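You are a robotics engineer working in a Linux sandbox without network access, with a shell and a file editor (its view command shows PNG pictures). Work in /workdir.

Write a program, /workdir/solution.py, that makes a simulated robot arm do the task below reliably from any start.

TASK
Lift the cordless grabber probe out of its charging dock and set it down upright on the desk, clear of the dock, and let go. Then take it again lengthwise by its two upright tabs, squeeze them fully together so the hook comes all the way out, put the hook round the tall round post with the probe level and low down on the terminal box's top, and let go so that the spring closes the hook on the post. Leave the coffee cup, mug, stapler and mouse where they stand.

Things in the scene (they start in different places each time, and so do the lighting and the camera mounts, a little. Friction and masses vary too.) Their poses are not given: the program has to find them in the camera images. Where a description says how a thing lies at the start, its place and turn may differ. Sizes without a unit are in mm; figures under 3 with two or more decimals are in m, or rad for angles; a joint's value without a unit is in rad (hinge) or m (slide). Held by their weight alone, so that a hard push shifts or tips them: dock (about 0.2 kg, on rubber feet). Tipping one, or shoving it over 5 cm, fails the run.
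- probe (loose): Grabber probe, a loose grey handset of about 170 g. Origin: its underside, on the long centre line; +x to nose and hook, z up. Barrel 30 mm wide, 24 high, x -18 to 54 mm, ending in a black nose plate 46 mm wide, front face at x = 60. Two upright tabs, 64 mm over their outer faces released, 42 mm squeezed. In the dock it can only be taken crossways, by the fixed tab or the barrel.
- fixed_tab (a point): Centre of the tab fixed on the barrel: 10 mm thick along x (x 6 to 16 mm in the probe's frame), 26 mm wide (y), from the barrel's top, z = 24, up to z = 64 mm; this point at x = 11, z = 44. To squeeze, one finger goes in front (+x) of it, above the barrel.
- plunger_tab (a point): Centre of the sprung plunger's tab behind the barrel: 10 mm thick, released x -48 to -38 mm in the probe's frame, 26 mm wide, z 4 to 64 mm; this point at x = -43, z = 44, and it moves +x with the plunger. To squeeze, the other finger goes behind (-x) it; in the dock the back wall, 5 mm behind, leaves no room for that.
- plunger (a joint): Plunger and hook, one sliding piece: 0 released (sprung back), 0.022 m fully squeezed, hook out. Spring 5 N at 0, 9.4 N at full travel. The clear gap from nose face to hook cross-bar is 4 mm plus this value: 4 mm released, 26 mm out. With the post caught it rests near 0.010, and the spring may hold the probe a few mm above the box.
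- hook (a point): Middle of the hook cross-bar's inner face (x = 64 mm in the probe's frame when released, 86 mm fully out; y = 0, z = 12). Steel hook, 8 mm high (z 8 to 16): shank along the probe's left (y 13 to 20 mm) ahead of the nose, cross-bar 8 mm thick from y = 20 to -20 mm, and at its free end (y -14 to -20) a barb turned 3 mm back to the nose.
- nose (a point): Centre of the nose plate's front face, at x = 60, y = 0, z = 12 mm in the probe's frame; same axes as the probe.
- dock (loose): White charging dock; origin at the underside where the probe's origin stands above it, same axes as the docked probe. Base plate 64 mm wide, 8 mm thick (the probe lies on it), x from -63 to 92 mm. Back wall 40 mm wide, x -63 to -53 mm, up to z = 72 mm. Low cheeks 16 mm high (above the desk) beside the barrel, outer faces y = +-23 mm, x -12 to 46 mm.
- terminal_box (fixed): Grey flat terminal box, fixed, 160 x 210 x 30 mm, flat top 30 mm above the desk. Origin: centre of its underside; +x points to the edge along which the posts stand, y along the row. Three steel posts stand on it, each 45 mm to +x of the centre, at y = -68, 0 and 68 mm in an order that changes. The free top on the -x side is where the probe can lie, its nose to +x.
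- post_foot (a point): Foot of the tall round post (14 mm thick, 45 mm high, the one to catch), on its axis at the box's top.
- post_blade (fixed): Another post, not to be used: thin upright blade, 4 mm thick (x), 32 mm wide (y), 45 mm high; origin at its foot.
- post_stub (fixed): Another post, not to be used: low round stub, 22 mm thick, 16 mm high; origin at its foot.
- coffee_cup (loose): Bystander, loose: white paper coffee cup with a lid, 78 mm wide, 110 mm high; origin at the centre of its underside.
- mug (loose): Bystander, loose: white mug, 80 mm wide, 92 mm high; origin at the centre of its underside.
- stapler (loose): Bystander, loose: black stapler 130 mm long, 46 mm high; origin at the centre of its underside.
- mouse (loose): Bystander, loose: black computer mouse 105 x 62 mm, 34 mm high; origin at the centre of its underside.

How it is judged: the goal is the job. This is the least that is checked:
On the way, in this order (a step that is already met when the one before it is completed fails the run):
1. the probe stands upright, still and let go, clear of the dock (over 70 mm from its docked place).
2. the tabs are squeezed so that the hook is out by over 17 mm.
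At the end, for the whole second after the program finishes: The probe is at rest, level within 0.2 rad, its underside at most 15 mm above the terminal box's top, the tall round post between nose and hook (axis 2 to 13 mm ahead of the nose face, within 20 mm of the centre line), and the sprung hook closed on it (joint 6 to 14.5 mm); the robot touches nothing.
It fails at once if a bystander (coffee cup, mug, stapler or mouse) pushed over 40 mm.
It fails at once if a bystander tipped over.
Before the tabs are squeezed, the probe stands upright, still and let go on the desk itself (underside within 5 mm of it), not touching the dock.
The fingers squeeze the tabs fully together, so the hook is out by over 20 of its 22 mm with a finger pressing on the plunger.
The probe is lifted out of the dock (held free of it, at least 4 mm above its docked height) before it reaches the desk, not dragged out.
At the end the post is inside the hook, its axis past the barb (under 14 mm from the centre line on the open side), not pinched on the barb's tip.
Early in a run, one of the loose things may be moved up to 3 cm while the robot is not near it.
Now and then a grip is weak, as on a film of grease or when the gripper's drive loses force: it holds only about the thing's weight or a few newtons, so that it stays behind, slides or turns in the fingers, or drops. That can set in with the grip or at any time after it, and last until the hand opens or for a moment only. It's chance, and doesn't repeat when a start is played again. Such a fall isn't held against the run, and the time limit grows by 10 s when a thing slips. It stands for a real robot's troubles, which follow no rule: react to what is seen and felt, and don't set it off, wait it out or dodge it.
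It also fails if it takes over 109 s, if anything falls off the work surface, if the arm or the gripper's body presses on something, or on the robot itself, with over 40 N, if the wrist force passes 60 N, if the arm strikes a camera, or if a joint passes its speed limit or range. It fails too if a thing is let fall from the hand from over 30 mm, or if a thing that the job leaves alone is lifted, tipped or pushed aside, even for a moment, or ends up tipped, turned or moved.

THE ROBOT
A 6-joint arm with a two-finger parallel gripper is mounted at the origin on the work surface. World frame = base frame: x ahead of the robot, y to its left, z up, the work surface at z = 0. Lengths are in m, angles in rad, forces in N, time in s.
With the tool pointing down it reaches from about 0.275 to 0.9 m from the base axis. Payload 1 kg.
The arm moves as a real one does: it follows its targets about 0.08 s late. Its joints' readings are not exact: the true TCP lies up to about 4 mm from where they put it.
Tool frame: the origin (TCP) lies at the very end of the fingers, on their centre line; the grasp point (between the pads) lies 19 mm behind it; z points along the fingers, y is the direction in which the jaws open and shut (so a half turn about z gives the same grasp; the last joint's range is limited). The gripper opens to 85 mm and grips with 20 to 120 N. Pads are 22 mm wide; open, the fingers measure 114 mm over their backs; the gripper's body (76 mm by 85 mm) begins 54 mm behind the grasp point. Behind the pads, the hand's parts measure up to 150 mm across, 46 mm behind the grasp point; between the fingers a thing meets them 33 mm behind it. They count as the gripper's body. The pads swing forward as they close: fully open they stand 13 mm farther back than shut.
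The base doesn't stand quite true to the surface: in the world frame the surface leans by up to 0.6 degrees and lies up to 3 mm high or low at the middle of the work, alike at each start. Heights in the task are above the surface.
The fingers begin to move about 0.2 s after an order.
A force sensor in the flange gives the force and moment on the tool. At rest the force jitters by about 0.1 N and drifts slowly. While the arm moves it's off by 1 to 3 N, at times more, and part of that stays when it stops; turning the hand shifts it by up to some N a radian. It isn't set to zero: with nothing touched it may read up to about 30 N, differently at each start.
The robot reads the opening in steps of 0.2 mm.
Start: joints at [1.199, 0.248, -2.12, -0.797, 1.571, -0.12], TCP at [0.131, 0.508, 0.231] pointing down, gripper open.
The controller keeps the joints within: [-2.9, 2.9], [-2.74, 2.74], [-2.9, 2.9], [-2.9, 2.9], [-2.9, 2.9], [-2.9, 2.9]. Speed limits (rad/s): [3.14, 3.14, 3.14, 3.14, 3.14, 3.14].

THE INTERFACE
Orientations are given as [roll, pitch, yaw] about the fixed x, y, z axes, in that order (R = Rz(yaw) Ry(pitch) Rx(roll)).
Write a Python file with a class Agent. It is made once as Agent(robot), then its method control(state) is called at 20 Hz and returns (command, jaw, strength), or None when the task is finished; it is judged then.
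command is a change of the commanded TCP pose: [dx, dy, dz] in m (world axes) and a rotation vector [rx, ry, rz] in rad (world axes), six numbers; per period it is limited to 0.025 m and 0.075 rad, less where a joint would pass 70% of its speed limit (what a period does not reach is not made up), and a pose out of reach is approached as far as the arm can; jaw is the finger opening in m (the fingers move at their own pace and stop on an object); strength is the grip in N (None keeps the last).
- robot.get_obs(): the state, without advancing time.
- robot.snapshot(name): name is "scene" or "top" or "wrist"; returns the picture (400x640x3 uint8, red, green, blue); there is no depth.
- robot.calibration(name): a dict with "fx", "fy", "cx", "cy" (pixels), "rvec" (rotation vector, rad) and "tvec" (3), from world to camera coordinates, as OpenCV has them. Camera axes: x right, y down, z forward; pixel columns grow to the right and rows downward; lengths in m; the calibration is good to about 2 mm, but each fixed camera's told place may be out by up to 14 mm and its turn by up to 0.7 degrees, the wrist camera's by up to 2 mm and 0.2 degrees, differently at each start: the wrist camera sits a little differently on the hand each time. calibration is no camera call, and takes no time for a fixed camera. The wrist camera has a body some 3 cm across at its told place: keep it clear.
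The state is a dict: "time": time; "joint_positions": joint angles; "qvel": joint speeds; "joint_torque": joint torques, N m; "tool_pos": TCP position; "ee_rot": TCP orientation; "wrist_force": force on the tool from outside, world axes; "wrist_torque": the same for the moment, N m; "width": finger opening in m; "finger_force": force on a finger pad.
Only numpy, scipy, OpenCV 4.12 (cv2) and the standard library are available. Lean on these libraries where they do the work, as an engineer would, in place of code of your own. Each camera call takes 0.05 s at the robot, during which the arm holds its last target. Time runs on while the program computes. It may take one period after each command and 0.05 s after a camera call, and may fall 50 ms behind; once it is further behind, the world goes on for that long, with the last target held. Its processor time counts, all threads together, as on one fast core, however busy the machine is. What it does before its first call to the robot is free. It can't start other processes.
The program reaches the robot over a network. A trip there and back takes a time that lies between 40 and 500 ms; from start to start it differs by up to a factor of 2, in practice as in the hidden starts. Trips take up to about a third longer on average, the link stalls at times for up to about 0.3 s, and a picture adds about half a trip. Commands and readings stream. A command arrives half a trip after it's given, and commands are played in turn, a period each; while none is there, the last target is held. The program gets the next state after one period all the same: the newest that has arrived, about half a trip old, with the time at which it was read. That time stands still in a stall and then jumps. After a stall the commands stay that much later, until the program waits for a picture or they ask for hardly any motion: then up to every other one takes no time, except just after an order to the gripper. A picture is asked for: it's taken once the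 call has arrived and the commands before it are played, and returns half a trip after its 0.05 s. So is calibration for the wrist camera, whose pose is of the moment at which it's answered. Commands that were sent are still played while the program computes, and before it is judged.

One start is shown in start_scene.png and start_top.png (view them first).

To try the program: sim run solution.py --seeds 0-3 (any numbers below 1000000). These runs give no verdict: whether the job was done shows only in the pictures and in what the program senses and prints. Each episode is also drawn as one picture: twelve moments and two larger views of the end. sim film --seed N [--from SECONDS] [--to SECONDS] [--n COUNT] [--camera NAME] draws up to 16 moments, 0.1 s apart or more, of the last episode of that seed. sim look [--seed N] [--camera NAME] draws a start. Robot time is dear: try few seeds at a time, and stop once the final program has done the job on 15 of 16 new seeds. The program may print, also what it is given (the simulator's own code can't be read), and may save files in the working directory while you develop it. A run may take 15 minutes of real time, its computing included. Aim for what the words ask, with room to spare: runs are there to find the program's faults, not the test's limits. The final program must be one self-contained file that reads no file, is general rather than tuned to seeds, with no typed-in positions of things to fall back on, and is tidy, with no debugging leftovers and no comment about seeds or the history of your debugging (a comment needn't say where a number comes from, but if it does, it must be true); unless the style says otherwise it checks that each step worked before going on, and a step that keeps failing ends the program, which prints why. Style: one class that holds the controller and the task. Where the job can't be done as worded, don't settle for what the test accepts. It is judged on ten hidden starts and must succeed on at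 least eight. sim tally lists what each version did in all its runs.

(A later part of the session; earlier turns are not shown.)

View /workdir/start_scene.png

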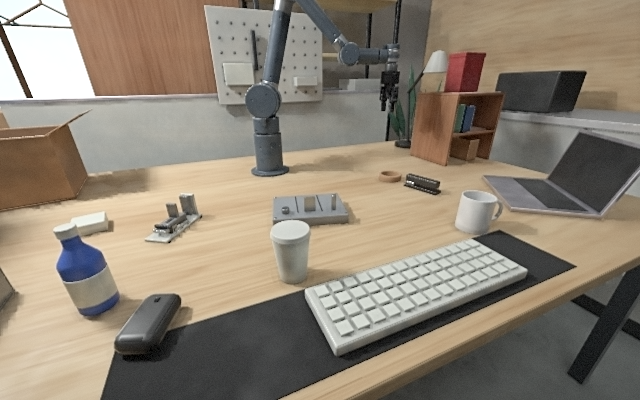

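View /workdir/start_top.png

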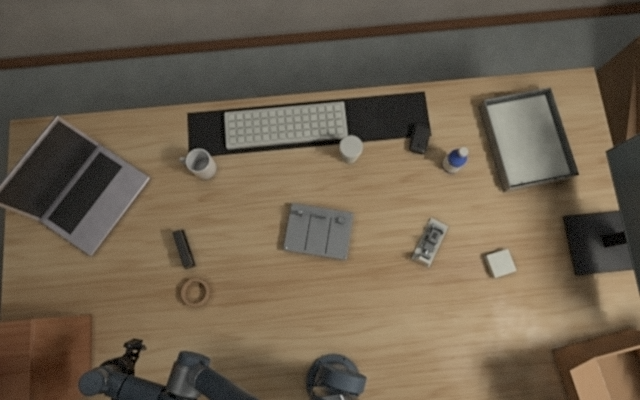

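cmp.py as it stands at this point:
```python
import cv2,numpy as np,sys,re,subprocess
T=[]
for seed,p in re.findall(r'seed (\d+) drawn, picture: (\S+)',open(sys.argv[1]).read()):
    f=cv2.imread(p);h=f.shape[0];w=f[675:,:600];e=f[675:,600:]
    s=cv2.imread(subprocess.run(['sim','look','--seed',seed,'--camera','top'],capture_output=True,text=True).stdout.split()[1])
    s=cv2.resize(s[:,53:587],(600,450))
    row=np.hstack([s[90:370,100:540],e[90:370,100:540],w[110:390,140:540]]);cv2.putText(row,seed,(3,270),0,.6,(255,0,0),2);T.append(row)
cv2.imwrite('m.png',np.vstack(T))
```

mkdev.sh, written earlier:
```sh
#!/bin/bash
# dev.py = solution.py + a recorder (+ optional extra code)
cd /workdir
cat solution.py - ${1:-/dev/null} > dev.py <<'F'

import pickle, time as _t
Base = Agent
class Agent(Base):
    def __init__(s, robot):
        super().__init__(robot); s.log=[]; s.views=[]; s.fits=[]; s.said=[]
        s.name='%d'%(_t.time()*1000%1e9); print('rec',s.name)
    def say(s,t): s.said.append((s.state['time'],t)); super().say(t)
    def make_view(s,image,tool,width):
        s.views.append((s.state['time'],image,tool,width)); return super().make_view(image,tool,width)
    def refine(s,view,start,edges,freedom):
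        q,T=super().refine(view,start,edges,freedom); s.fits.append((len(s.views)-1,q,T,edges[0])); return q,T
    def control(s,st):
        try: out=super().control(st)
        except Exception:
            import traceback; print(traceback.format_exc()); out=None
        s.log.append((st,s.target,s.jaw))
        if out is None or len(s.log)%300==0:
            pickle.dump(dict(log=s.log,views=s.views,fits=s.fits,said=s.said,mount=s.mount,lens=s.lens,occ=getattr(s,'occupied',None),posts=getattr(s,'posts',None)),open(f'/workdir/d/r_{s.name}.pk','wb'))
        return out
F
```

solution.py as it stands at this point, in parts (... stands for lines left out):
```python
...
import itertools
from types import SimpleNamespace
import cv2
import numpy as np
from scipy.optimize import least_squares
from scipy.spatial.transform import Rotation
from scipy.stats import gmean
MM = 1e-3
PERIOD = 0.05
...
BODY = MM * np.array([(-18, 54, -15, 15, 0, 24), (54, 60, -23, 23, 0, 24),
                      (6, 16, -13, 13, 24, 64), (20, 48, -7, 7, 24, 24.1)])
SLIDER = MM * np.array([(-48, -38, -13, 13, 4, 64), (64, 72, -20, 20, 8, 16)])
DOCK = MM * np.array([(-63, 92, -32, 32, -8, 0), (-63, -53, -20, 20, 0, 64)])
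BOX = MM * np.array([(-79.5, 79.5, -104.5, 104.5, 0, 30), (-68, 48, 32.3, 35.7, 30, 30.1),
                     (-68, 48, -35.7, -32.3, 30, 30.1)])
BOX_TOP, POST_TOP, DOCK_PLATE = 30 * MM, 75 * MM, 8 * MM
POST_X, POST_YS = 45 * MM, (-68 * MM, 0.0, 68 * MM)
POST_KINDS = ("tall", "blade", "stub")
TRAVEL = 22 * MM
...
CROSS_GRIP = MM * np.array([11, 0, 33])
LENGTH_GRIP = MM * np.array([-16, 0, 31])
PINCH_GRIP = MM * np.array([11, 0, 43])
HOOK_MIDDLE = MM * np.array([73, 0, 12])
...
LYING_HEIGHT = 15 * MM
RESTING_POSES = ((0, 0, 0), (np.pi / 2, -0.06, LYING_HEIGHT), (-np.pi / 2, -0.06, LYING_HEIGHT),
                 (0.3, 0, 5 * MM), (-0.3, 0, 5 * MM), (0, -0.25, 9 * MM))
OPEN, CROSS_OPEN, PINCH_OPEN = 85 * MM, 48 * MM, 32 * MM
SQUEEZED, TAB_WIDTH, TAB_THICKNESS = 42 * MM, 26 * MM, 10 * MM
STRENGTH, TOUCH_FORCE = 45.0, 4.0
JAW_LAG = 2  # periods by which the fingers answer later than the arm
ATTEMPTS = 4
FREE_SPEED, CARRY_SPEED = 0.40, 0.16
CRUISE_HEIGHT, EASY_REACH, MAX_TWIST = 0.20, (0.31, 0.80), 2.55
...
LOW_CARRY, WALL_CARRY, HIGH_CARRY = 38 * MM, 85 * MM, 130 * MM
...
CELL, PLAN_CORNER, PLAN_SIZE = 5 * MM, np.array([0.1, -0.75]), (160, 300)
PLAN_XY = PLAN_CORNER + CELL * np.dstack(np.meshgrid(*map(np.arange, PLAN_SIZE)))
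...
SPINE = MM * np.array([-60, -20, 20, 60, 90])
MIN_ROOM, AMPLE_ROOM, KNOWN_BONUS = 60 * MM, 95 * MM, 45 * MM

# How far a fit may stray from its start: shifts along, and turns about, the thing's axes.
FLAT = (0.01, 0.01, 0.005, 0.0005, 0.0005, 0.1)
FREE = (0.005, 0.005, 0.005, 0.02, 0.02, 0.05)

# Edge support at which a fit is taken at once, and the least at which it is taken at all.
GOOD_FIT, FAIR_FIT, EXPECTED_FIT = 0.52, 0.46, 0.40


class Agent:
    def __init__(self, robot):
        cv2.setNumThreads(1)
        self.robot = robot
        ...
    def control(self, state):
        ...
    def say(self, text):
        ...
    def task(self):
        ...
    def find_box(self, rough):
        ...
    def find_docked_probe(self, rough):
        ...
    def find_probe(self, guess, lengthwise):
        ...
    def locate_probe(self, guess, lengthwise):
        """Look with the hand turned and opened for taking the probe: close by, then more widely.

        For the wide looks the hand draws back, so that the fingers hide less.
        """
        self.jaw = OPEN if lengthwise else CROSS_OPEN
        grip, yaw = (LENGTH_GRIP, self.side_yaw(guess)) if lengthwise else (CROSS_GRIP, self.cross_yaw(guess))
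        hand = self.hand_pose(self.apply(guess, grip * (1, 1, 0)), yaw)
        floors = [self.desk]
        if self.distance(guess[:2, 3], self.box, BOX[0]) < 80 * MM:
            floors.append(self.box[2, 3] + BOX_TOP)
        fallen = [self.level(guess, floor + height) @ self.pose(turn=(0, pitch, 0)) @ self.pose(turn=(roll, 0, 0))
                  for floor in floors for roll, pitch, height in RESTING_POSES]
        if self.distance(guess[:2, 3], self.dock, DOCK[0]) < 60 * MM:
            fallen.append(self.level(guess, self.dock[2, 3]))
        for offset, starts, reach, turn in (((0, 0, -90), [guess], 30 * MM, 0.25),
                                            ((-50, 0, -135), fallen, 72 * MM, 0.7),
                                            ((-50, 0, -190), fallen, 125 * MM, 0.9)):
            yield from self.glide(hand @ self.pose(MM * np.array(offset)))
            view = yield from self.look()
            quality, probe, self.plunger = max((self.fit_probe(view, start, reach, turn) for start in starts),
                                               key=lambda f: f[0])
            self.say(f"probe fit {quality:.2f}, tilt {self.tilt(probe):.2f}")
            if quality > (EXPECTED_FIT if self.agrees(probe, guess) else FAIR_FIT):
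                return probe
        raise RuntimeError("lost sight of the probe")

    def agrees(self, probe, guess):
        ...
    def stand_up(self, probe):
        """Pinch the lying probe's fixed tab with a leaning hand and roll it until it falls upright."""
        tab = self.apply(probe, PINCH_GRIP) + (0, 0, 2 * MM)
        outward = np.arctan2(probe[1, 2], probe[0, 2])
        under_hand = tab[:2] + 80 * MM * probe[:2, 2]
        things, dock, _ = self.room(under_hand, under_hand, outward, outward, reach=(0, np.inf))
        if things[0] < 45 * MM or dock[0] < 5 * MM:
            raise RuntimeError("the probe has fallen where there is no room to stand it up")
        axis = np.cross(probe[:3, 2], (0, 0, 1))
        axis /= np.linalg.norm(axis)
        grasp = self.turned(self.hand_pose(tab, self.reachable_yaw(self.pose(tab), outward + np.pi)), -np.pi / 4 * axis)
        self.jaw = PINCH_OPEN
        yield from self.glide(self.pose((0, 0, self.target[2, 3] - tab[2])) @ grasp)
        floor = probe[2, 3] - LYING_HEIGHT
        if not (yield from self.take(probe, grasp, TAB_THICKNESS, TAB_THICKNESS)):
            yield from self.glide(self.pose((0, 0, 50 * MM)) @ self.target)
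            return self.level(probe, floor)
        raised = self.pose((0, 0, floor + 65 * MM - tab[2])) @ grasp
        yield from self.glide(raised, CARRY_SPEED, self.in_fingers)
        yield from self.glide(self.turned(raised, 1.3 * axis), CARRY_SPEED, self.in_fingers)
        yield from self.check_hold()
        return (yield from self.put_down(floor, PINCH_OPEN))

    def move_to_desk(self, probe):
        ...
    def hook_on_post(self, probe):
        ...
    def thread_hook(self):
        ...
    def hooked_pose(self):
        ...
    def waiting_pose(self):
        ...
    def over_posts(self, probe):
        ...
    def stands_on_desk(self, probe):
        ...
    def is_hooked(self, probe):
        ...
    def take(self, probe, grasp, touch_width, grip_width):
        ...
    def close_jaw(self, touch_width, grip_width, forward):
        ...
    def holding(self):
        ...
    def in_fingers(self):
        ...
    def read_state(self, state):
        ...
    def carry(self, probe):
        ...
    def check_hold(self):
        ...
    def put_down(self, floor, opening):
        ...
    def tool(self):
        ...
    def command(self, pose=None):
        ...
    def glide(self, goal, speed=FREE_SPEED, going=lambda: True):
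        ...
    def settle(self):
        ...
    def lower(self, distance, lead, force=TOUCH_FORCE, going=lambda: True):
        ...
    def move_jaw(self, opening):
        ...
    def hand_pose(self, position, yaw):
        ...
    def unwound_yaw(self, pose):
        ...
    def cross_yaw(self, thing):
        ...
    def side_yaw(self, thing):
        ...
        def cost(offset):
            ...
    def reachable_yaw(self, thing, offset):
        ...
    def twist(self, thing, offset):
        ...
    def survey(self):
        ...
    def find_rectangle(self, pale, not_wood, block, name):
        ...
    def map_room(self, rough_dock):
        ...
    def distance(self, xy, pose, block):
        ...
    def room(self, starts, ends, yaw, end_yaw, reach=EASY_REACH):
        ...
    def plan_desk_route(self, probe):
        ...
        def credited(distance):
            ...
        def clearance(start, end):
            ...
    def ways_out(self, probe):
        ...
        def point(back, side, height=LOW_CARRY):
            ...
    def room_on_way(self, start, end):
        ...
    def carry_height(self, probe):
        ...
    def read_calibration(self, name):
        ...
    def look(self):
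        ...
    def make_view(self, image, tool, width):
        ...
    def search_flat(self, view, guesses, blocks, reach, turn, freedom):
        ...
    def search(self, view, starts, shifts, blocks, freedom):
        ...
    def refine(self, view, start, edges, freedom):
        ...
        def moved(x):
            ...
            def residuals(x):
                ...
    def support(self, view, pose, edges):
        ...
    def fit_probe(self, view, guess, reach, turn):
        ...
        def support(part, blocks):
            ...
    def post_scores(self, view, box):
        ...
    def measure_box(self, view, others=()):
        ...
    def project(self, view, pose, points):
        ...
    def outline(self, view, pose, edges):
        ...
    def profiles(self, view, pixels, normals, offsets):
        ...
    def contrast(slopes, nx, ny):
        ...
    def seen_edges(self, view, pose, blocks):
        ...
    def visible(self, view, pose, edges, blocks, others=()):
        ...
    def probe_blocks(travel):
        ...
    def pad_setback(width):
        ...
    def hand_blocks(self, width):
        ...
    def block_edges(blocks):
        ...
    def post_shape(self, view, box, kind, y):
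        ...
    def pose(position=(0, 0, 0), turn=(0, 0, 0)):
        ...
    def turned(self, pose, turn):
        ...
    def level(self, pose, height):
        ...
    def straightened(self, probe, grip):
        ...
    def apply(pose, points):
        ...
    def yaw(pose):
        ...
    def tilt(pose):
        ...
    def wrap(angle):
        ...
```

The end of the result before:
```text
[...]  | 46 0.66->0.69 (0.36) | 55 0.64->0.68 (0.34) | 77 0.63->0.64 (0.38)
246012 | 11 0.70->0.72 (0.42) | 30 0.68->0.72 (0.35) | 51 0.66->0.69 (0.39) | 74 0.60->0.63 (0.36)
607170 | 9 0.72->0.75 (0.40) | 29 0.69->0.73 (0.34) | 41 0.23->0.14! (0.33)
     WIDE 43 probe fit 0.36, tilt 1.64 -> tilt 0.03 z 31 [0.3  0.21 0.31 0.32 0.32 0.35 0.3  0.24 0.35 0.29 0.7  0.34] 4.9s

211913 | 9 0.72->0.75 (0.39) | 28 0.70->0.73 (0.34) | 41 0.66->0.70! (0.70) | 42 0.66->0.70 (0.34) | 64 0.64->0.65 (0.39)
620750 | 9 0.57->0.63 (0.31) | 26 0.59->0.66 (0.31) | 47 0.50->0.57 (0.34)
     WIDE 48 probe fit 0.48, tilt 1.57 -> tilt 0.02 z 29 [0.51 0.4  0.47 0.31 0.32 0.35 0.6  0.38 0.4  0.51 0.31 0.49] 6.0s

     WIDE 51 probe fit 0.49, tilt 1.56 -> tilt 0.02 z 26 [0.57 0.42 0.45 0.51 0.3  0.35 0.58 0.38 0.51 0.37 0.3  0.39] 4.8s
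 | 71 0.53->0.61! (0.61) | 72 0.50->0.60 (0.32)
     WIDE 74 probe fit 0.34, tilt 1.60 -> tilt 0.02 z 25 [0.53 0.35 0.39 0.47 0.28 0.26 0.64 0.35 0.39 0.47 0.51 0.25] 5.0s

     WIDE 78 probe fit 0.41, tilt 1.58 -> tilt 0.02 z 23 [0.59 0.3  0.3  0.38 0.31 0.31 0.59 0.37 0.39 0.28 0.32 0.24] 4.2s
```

```bash
cd /workdir; python3 - <<'E'
s=open('solution.py').read()
def rep(a,b):
    global s
    assert s.count(a)==1,(a,s.count(a))
    s=s.replace(a,b)
rep("(EXPECTED_FIT if self.agrees(probe, guess) else FAIR_FIT)","(FAIR_FIT if self.agrees(probe, guess) else GOOD_FIT)")
rep("""# Edge support at which a fit is taken at once, and the least at which it is taken at all.
GOOD_FIT, FAIR_FIT, EXPECTED_FIT = 0.52, 0.46, 0.40""","""# Edge support that a fit needs: in general, and where the thing is already expected.
GOOD_FIT, FAIR_FIT = 0.54, 0.46""")
rep("""        tab = self.apply(probe, PINCH_GRIP) + (0, 0, 2 * MM)
""","""        floor = min(self.desk, self.box[2, 3] + BOX_TOP, key=lambda z: abs(z + LYING_HEIGHT - probe[2, 3]))
        # The picture is least sure of depth, so slide the probe along the line of sight onto its floor.
        sight = self.apply(probe, PINCH_GRIP) - self.view.camera[:3, 3]
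        probe = self.pose(sight / sight[2] * (floor + LYING_HEIGHT - self.apply(probe, PINCH_GRIP)[2])) @ probe
        tab = self.apply(probe, PINCH_GRIP) + (0, 0, 2 * MM)
""")
rep("        floor = probe[2, 3] - LYING_HEIGHT\n","")
open('solution.py','w').write(s)
E
awk 'length>120' solution.py
sim run solution.py --seeds 301 | grep -E "ran|peaks|fit|post at|done|giving"
echo "[[(26,1,2,6)]]" > faults.txt; rm -rf lock; mkdir lock; ./mkdev.sh inj.py; sim run dev.py --seeds 20 | grep -v -E "box fit|dock fit"
```

```text
seed 301: ran (48.57 s, 2.01 s of it while the program computed)
  peaks (forces smoothed over 0.04 s; joint_speed as a share of its limit): {'wrist_N': 14.64, 'joint_speed': 0.45}
      4.0 s  box fit 0.79, tall post at y = -68 mm, margin 0.57
      7.8 s  dock fit 0.65
      9.2 s  probe fit 0.63, tilt 0.02
     15.2 s  in hand: fit 0.65, off by 0.6 mm, tilt 0.00, opening 25.2 mm
     18.0 s  in hand: fit 0.68, off by 0.9 mm, tilt 0.00, opening 25.2 mm
     25.5 s  probe fit 0.66, tilt 0.01
     32.8 s  in hand: fit 0.66, off by 1.0 mm, tilt 0.01, opening 40.5 mm
     35.0 s  in hand: fit 0.67, off by 1.0 mm, tilt 0.01, opening 40.5 mm
     36.3 s  in hand: fit 0.68, off by 0.9 mm, tilt 0.01, opening 40.5 mm
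     42.1 s  in hand: fit 0.63, off by 0.9 mm, tilt 0.01, opening 40.5 mm
     46.9 s  probe fit 0.57, tilt 0.02
     46.9 s  post at [66.1 -1.1  2.4] mm in the probe's frame, plunger at 9 mm
     46.9 s  done: the hook is closed on the tall post
seed 20: ran (81.13 s, 4.36 s of it while the program computed)
  peaks (forces smoothed over 0.04 s; joint_speed as a share of its limit): {'wrist_N': 19.26, 'joint_speed': 0.46}
  printed:
    rec 22468087489
    FAULTS [(26, 1, 2, 6)]
      8.3 s  probe fit 0.74, tilt 0.01
      8.3 s  the best low route has 83 mm of room
     13.4 s  gripped at 25.2 mm with 44 N
     14.6 s  in hand: fit 0.72, off by 3.9 mm, tilt 0.05, opening 25.2 mm
       INJECT 14.8
     15.8 s  the probe has dropped
     17.3 s  probe fit 0.36, tilt 0.02
     18.6 s  probe fit 0.62, tilt 1.51
     18.6 s  the probe lies on its side
     28.0 s  gripped at 9.0 mm with 44 N
     32.4 s  in hand: fit 0.71, off by 5.1 mm, tilt 0.28, opening 8.9 mm
     35.1 s  touched down
     39.6 s  probe fit 0.76, tilt 0.02
     39.6 s  the probe is not yet set down on the desk
     39.6 s  the best low route has 88 mm of room
     44.6 s  gripped at 25.2 mm with 45 N
     45.8 s  in hand: fit 0.75, off by 2.7 mm, tilt 0.05, opening 25.2 mm
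     48.9 s  in hand: fit 0.75, off by 3.1 mm, tilt 0.07, opening 25.2 mm
     52.7 s  touched down
     56.9 s  probe fit 0.72, tilt 0.01
     56.9 s  the probe stands on the desk
     62.3 s  gripped at 40.7 mm with 46 N
     63.9 s  in hand: fit 0.75, off by 0.6 mm, tilt 0.01, opening 40.5 mm
     67.0 s  in hand: fit 0.70, off by 0.5 mm, tilt 0.01, opening 40.5 mm
     67.0 s  hook to post [ 34.3  -7.3 -50.1] mm
     68.3 s  in hand: fit 0.70, off by 0.7 mm, tilt 0.01, opening 40.5 mm
     68.3 s  hook to post [ -0.   -0.7 -50.1] mm
     74.4 s  in hand: fit 0.64, off by 0.8 mm, tilt 0.01, opening 40.5 mm
     76.3 s  touched down
     79.5 s  probe fit 0.62, tilt 0.03
     79.5 s  post at [64.6  2.   2.9] mm in the probe's frame, plunger at 8 mm
     79.5 s  done: the hook is closed on the tall post
seed 20 drawn, picture: /workdir/pics/film_53_20.png
1 run
```

```bash
cd /workdir; md5sum solution.py; sim run solution.py --seeds 400-407 > f1.txt; grep -E "^seed.*ran|peaks|post at .*frame|done|giving|not yet|dropped|failed|without|side|Trace|Error" f1.txt; python3 cmp.py f1.txt
```

View /workdir/m.png

```text
6ef65254286ea048714b2109b142be7d  solution.py
seed 400: ran (50.58 s, 2.15 s of it while the program computed)
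  peaks (forces smoothed over 0.04 s; joint_speed as a share of its limit): {'wrist_N': 18.9, 'joint_speed': 0.37}
     48.9 s  post at [66.1 -0.5  2.2] mm in the probe's frame, plunger at 9 mm
     48.9 s  done: the hook is closed on the tall post
seed 401: ran (47.38 s, 2.18 s of it while the program computed)
  peaks (forces smoothed over 0.04 s; joint_speed as a share of its limit): {'wrist_N': 17.71, 'joint_speed': 0.38}
     45.7 s  post at [65.8  0.6  1.5] mm in the probe's frame, plunger at 9 mm
     45.7 s  done: the hook is closed on the tall post
seed 402: ran (45.69 s, 2.17 s of it while the program computed)
  peaks (forces smoothed over 0.04 s; joint_speed as a share of its limit): {'wrist_N': 17.11, 'joint_speed': 0.37}
     44.1 s  post at [65.6  0.7  1.3] mm in the probe's frame, plunger at 9 mm
     44.1 s  done: the hook is closed on the tall post
seed 403: ran (47.02 s, 2.28 s of it while the program computed)
  peaks (forces smoothed over 0.04 s; joint_speed as a share of its limit): {'wrist_N': 16.39, 'joint_speed': 0.47}
     45.4 s  post at [66.2 -0.5  2.9] mm in the probe's frame, plunger at 9 mm
     45.4 s  done: the hook is closed on the tall post
seed 404: ran (49.3 s, 2.24 s of it while the program computed)
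  peaks (forces smoothed over 0.04 s; joint_speed as a share of its limit): {'wrist_N': 13.16, 'joint_speed': 0.43}
     47.5 s  post at [65.9 -0.2 -1. ] mm in the probe's frame, plunger at 9 mm
     47.5 s  done: the hook is closed on the tall post
seed 405: ran (55.54 s, 2.18 s of it while the program computed)
  peaks (forces smoothed over 0.04 s; joint_speed as a share of its limit): {'wrist_N': 15.72, 'joint_speed': 0.42}
     53.9 s  post at [65.9 -0.1  2.3] mm in the probe's frame, plunger at 9 mm
     53.9 s  done: the hook is closed on the tall post
seed 406: ran (55.48 s, 2.27 s of it while the program computed)
  peaks (forces smoothed over 0.04 s; joint_speed as a share of its limit): {'wrist_N': 16.36, 'joint_speed': 0.37}
     15.1 s  the grasp failed
     16.8 s  the probe is not yet set down on the desk
     53.9 s  post at [65.1 -1.2  2. ] mm in the probe's frame, plunger at 9 mm
     53.9 s  done: the hook is closed on the tall post
seed 407: ran (52.63 s, 2.25 s of it while the program computed)
  peaks (forces smoothed over 0.04 s; joint_speed as a share of its limit): {'wrist_N': 15.93, 'joint_speed': 0.38}
     50.9 s  post at [65.4  1.   1.9] mm in the probe's frame, plunger at 9 mm
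     50.9 s  done: the hook is closed on the tall post
```

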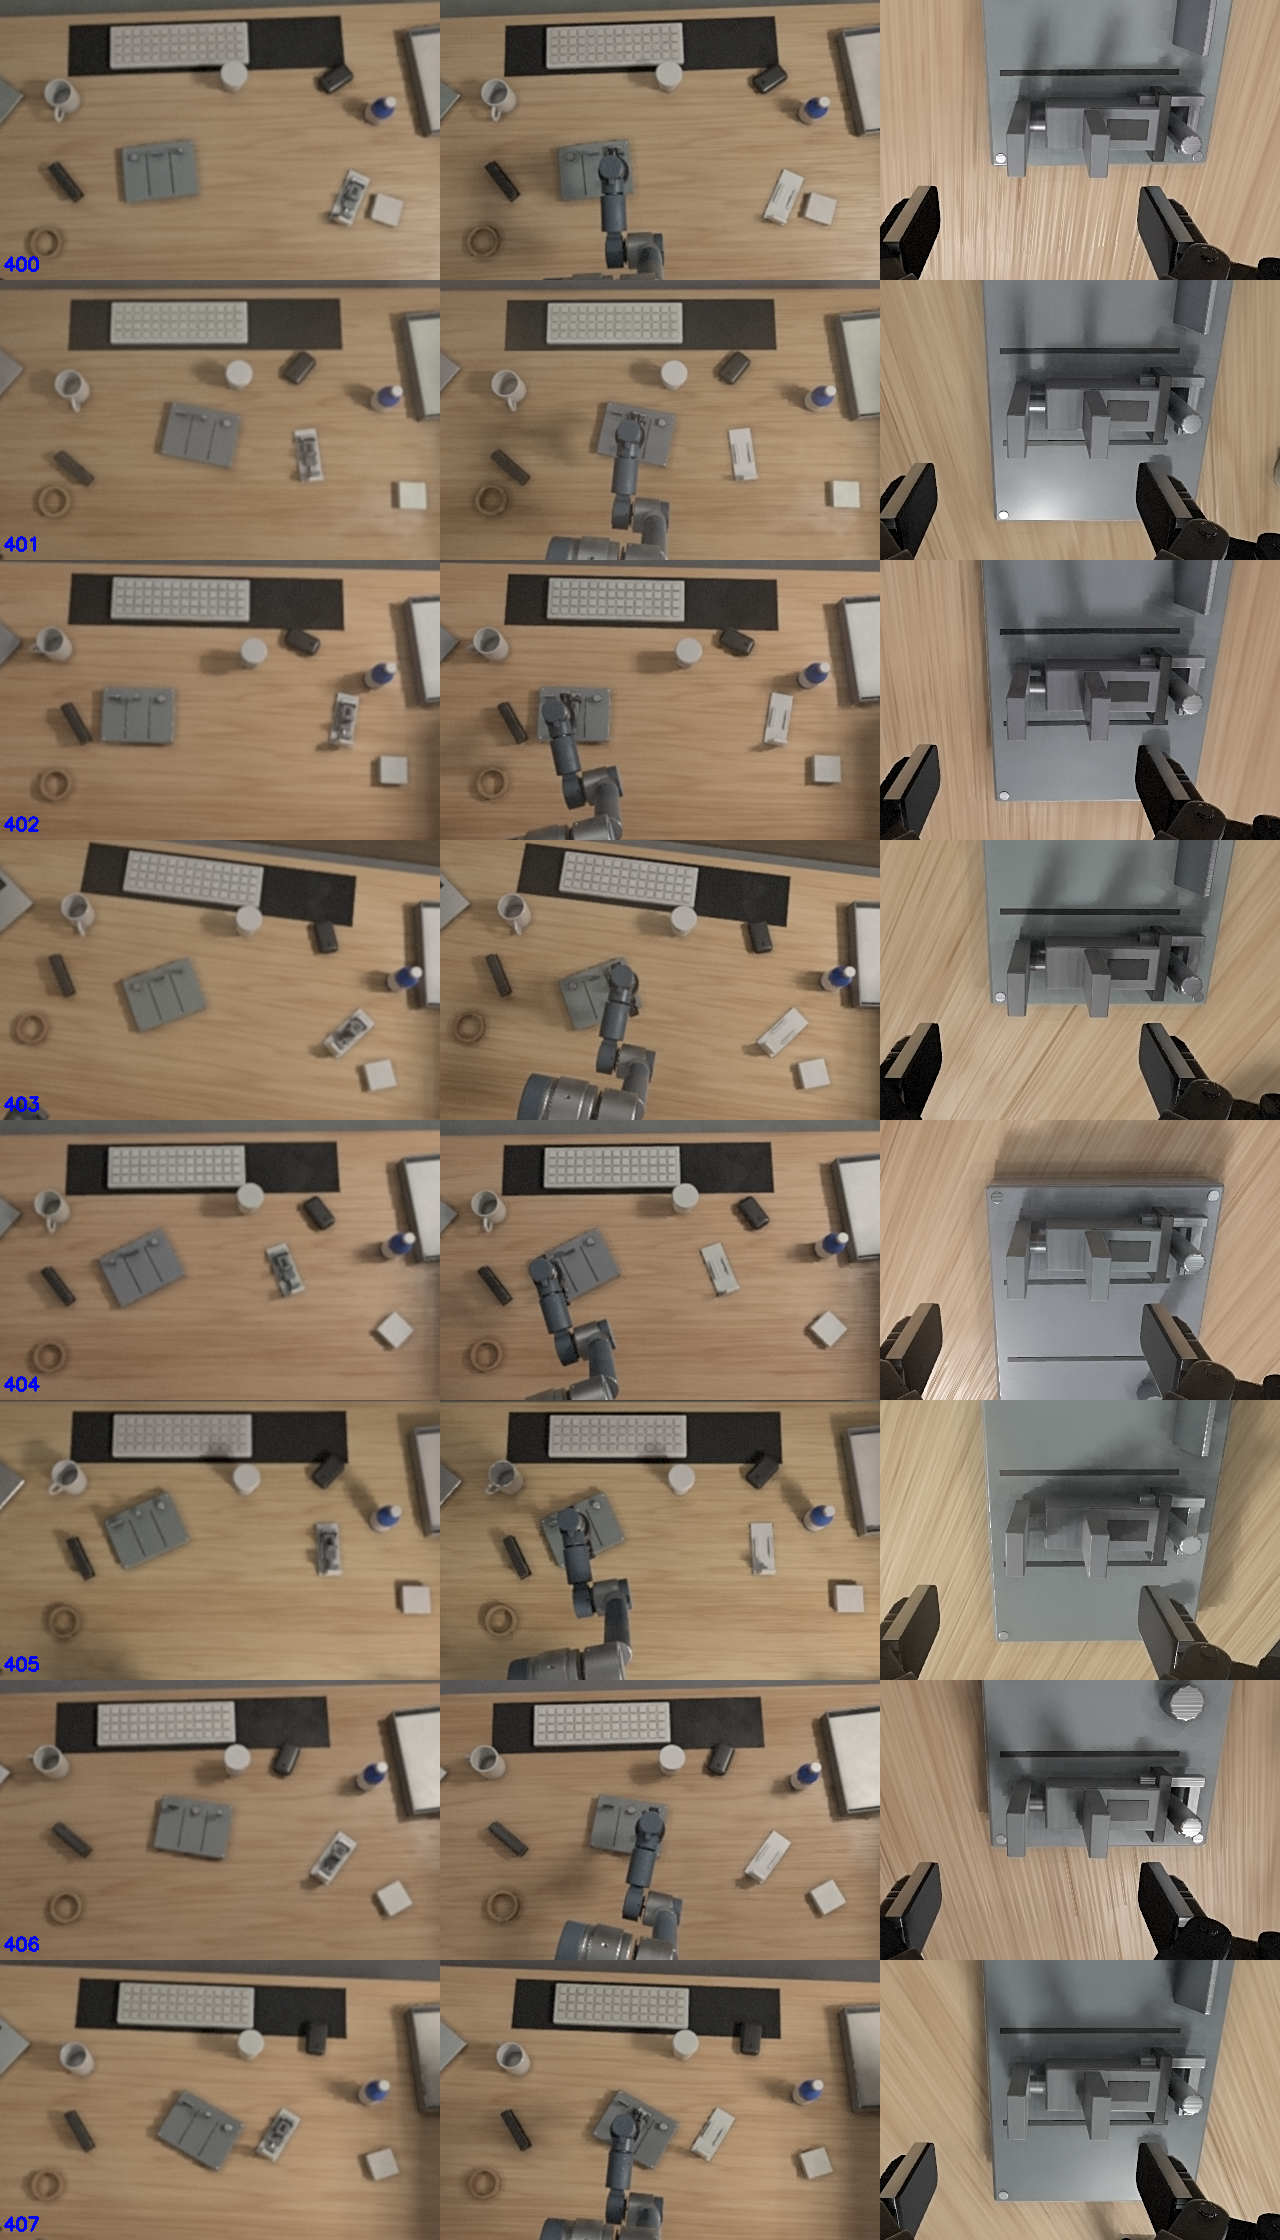

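```bash
cd /workdir; sed -n '/^seed 406: ran/,/^seed 407: ran/p' f1.txt | head -13; sim run solution.py --seeds 408-415 > f2.txt; grep -E "^seed.*ran|peaks|post at .*frame|done|giving|not yet|dropped|failed|without|side|Trace|Error" f2.txt; python3 cmp.py f2.txt; cat f1.txt f2.txt | grep -oE "(probe fit|dock fit|hand: fit|box fit|margin) [0-9.]+" | sort | awk '{k=$1; if(!(k in m)){m[k]=1; print}}'; cat f1.txt f2.txt | grep -E "gripped" | awk '{print $5,$8}' | sort | uniq -c; md5sum solution.py; sim tally | tail -8
```

View /workdir/m.png

```text
seed 406: ran (55.48 s, 2.27 s of it while the program computed)
  peaks (forces smoothed over 0.04 s; joint_speed as a share of its limit): {'wrist_N': 16.36, 'joint_speed': 0.37}
  printed:
      4.2 s  box fit 0.83, tall post at y = -68 mm, margin 0.71
      7.8 s  dock fit 0.75
      9.3 s  probe fit 0.78, tilt 0.01
      9.3 s  the best low route has 83 mm of room
     14.4 s  gripped at 25.9 mm with 12 N
     15.1 s  the grasp failed
     16.8 s  probe fit 0.77, tilt 0.01
     16.8 s  the probe is not yet set down on the desk
     16.8 s  the best low route has 83 mm of room
     21.8 s  gripped at 25.2 mm with 45 N
seed 408: ran (52.92 s, 2.22 s of it while the program computed)
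  peaks (forces smoothed over 0.04 s; joint_speed as a share of its limit): {'wrist_N': 18.13, 'joint_speed': 0.38}
     51.2 s  post at [65.2  2.5  2.4] mm in the probe's frame, plunger at 8 mm
     51.2 s  done: the hook is closed on the tall post
seed 409: ran (44.28 s, 2.31 s of it while the program computed)
  peaks (forces smoothed over 0.04 s; joint_speed as a share of its limit): {'wrist_N': 10.76, 'joint_speed': 0.38}
     42.7 s  post at [65.8 -0.2  1.5] mm in the probe's frame, plunger at 9 mm
     42.7 s  done: the hook is closed on the tall post
seed 410: ran (47.17 s, 2.12 s of it while the program computed)
  peaks (forces smoothed over 0.04 s; joint_speed as a share of its limit): {'wrist_N': 16.17, 'joint_speed': 0.38}
     45.6 s  post at [65.3  3.7  1.6] mm in the probe's frame, plunger at 9 mm
     45.6 s  done: the hook is closed on the tall post
seed 411: ran (53.85 s, 2.16 s of it while the program computed)
  peaks (forces smoothed over 0.04 s; joint_speed as a share of its limit): {'wrist_N': 12.34, 'joint_speed': 0.38}
     52.2 s  post at [65.6  1.8  1.9] mm in the probe's frame, plunger at 9 mm
     52.2 s  done: the hook is closed on the tall post
seed 412: ran (52.38 s, 2.35 s of it while the program computed)
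  peaks (forces smoothed over 0.04 s; joint_speed as a share of its limit): {'wrist_N': 14.39, 'joint_speed': 0.37}
     50.7 s  post at [65.5  2.2  1.8] mm in the probe's frame, plunger at 9 mm
     50.7 s  done: the hook is closed on the tall post
seed 413: ran (44.4 s, 2.12 s of it while the program computed)
  peaks (forces smoothed over 0.04 s; joint_speed as a share of its limit): {'wrist_N': 14.66, 'joint_speed': 0.37}
     42.8 s  post at [64.8  2.5  4.6] mm in the probe's frame, plunger at 7 mm
     42.8 s  done: the hook is closed on the tall post
seed 414: ran (51.33 s, 2.17 s of it while the program computed)
  peaks (forces smoothed over 0.04 s; joint_speed as a share of its limit): {'wrist_N': 16.58, 'joint_speed': 0.37}
     49.6 s  post at [64.6  2.7  5. ] mm in the probe's frame, plunger at 8 mm
     49.6 s  done: the hook is closed on the tall post
seed 415: ran (51.4 s, 2.12 s of it while the program computed)
  peaks (forces smoothed over 0.04 s; joint_speed as a share of its limit): {'wrist_N': 14.18, 'joint_speed': 0.37}
     49.8 s  post at [65.3  1.5  1.5] mm in the probe's frame, plunger at 9 mm
     49.8 s  done: the hook is closed on the tall post
box fit 0.82
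dock fit 0.71
hand: fit 0.62
margin 0.37
probe fit 0.61
      6 25.2 44
     10 25.2 45
      1 25.9 12
      1 40.5 46
      2 40.5 47
      1 40.7 45
      9 40.7 46
      3 40.7 47
6ef65254286ea048714b2109b142be7d  solution.py
version 8, dev.py: 4 runs, on seeds 103,107,137,172; peak wrist force 20 N, highest fall 0 mm, largest shift of a thing to be left alone 0 mm
version 9, dev.py: 3 runs, on seeds 23-25; peak wrist force 59 N, highest fall 39 mm, largest shift of a thing to be left alone 0 mm
version 10, dev.py: 1 runs, on seeds 24; peak wrist force 16 N, highest fall 31 mm, largest shift of a thing to be left alone 0 mm
version 11, dev.py: 1 runs, on seeds 24; peak wrist force 15 N, highest fall 34 mm, largest shift of a thing to be left alone 0 mm
version 12, solution.py: 8 runs, on seeds 300-307; peak wrist force 20 N, highest fall 0 mm, largest shift of a thing to be left alone 0 mm
version 13, dev.py: 1 runs, on seeds 301; peak wrist force 14 N, highest fall 0 mm, largest shift of a thing to be left alone 0 mm
version 14, solution.py as it stands: 17 runs, on seeds 301,400-415; peak wrist force 19 N, highest fall 0 mm, largest shift of a thing to be left alone 0 mm
version 15, dev.py: 1 runs, on seeds 20; peak wrist force 19 N, highest fall 11 mm, largest shift of a thing to be left alone 0 mm
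```

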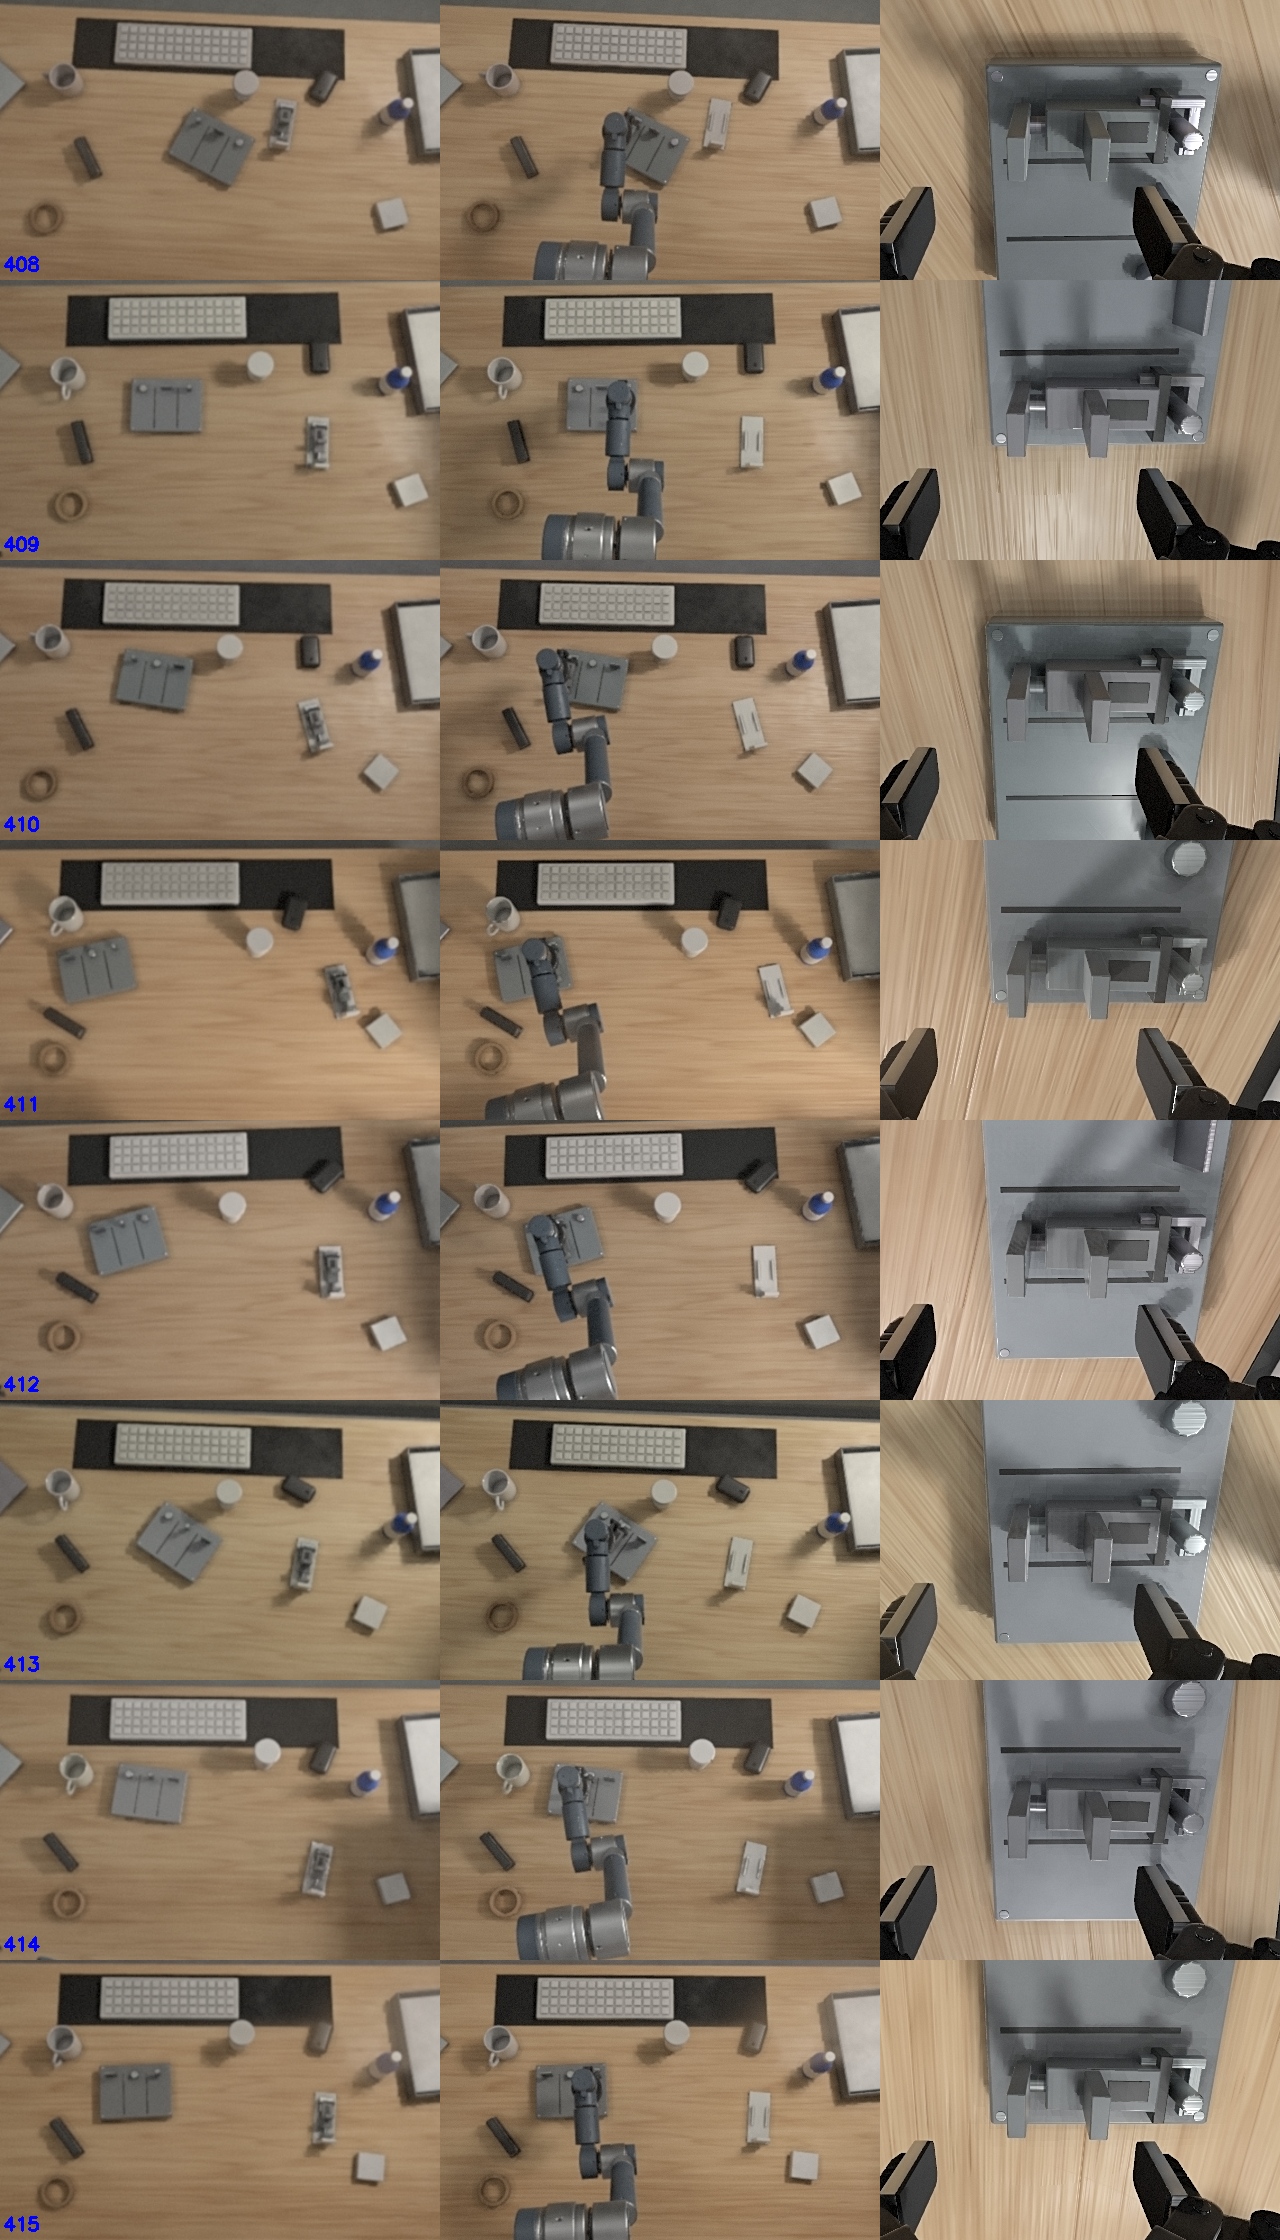

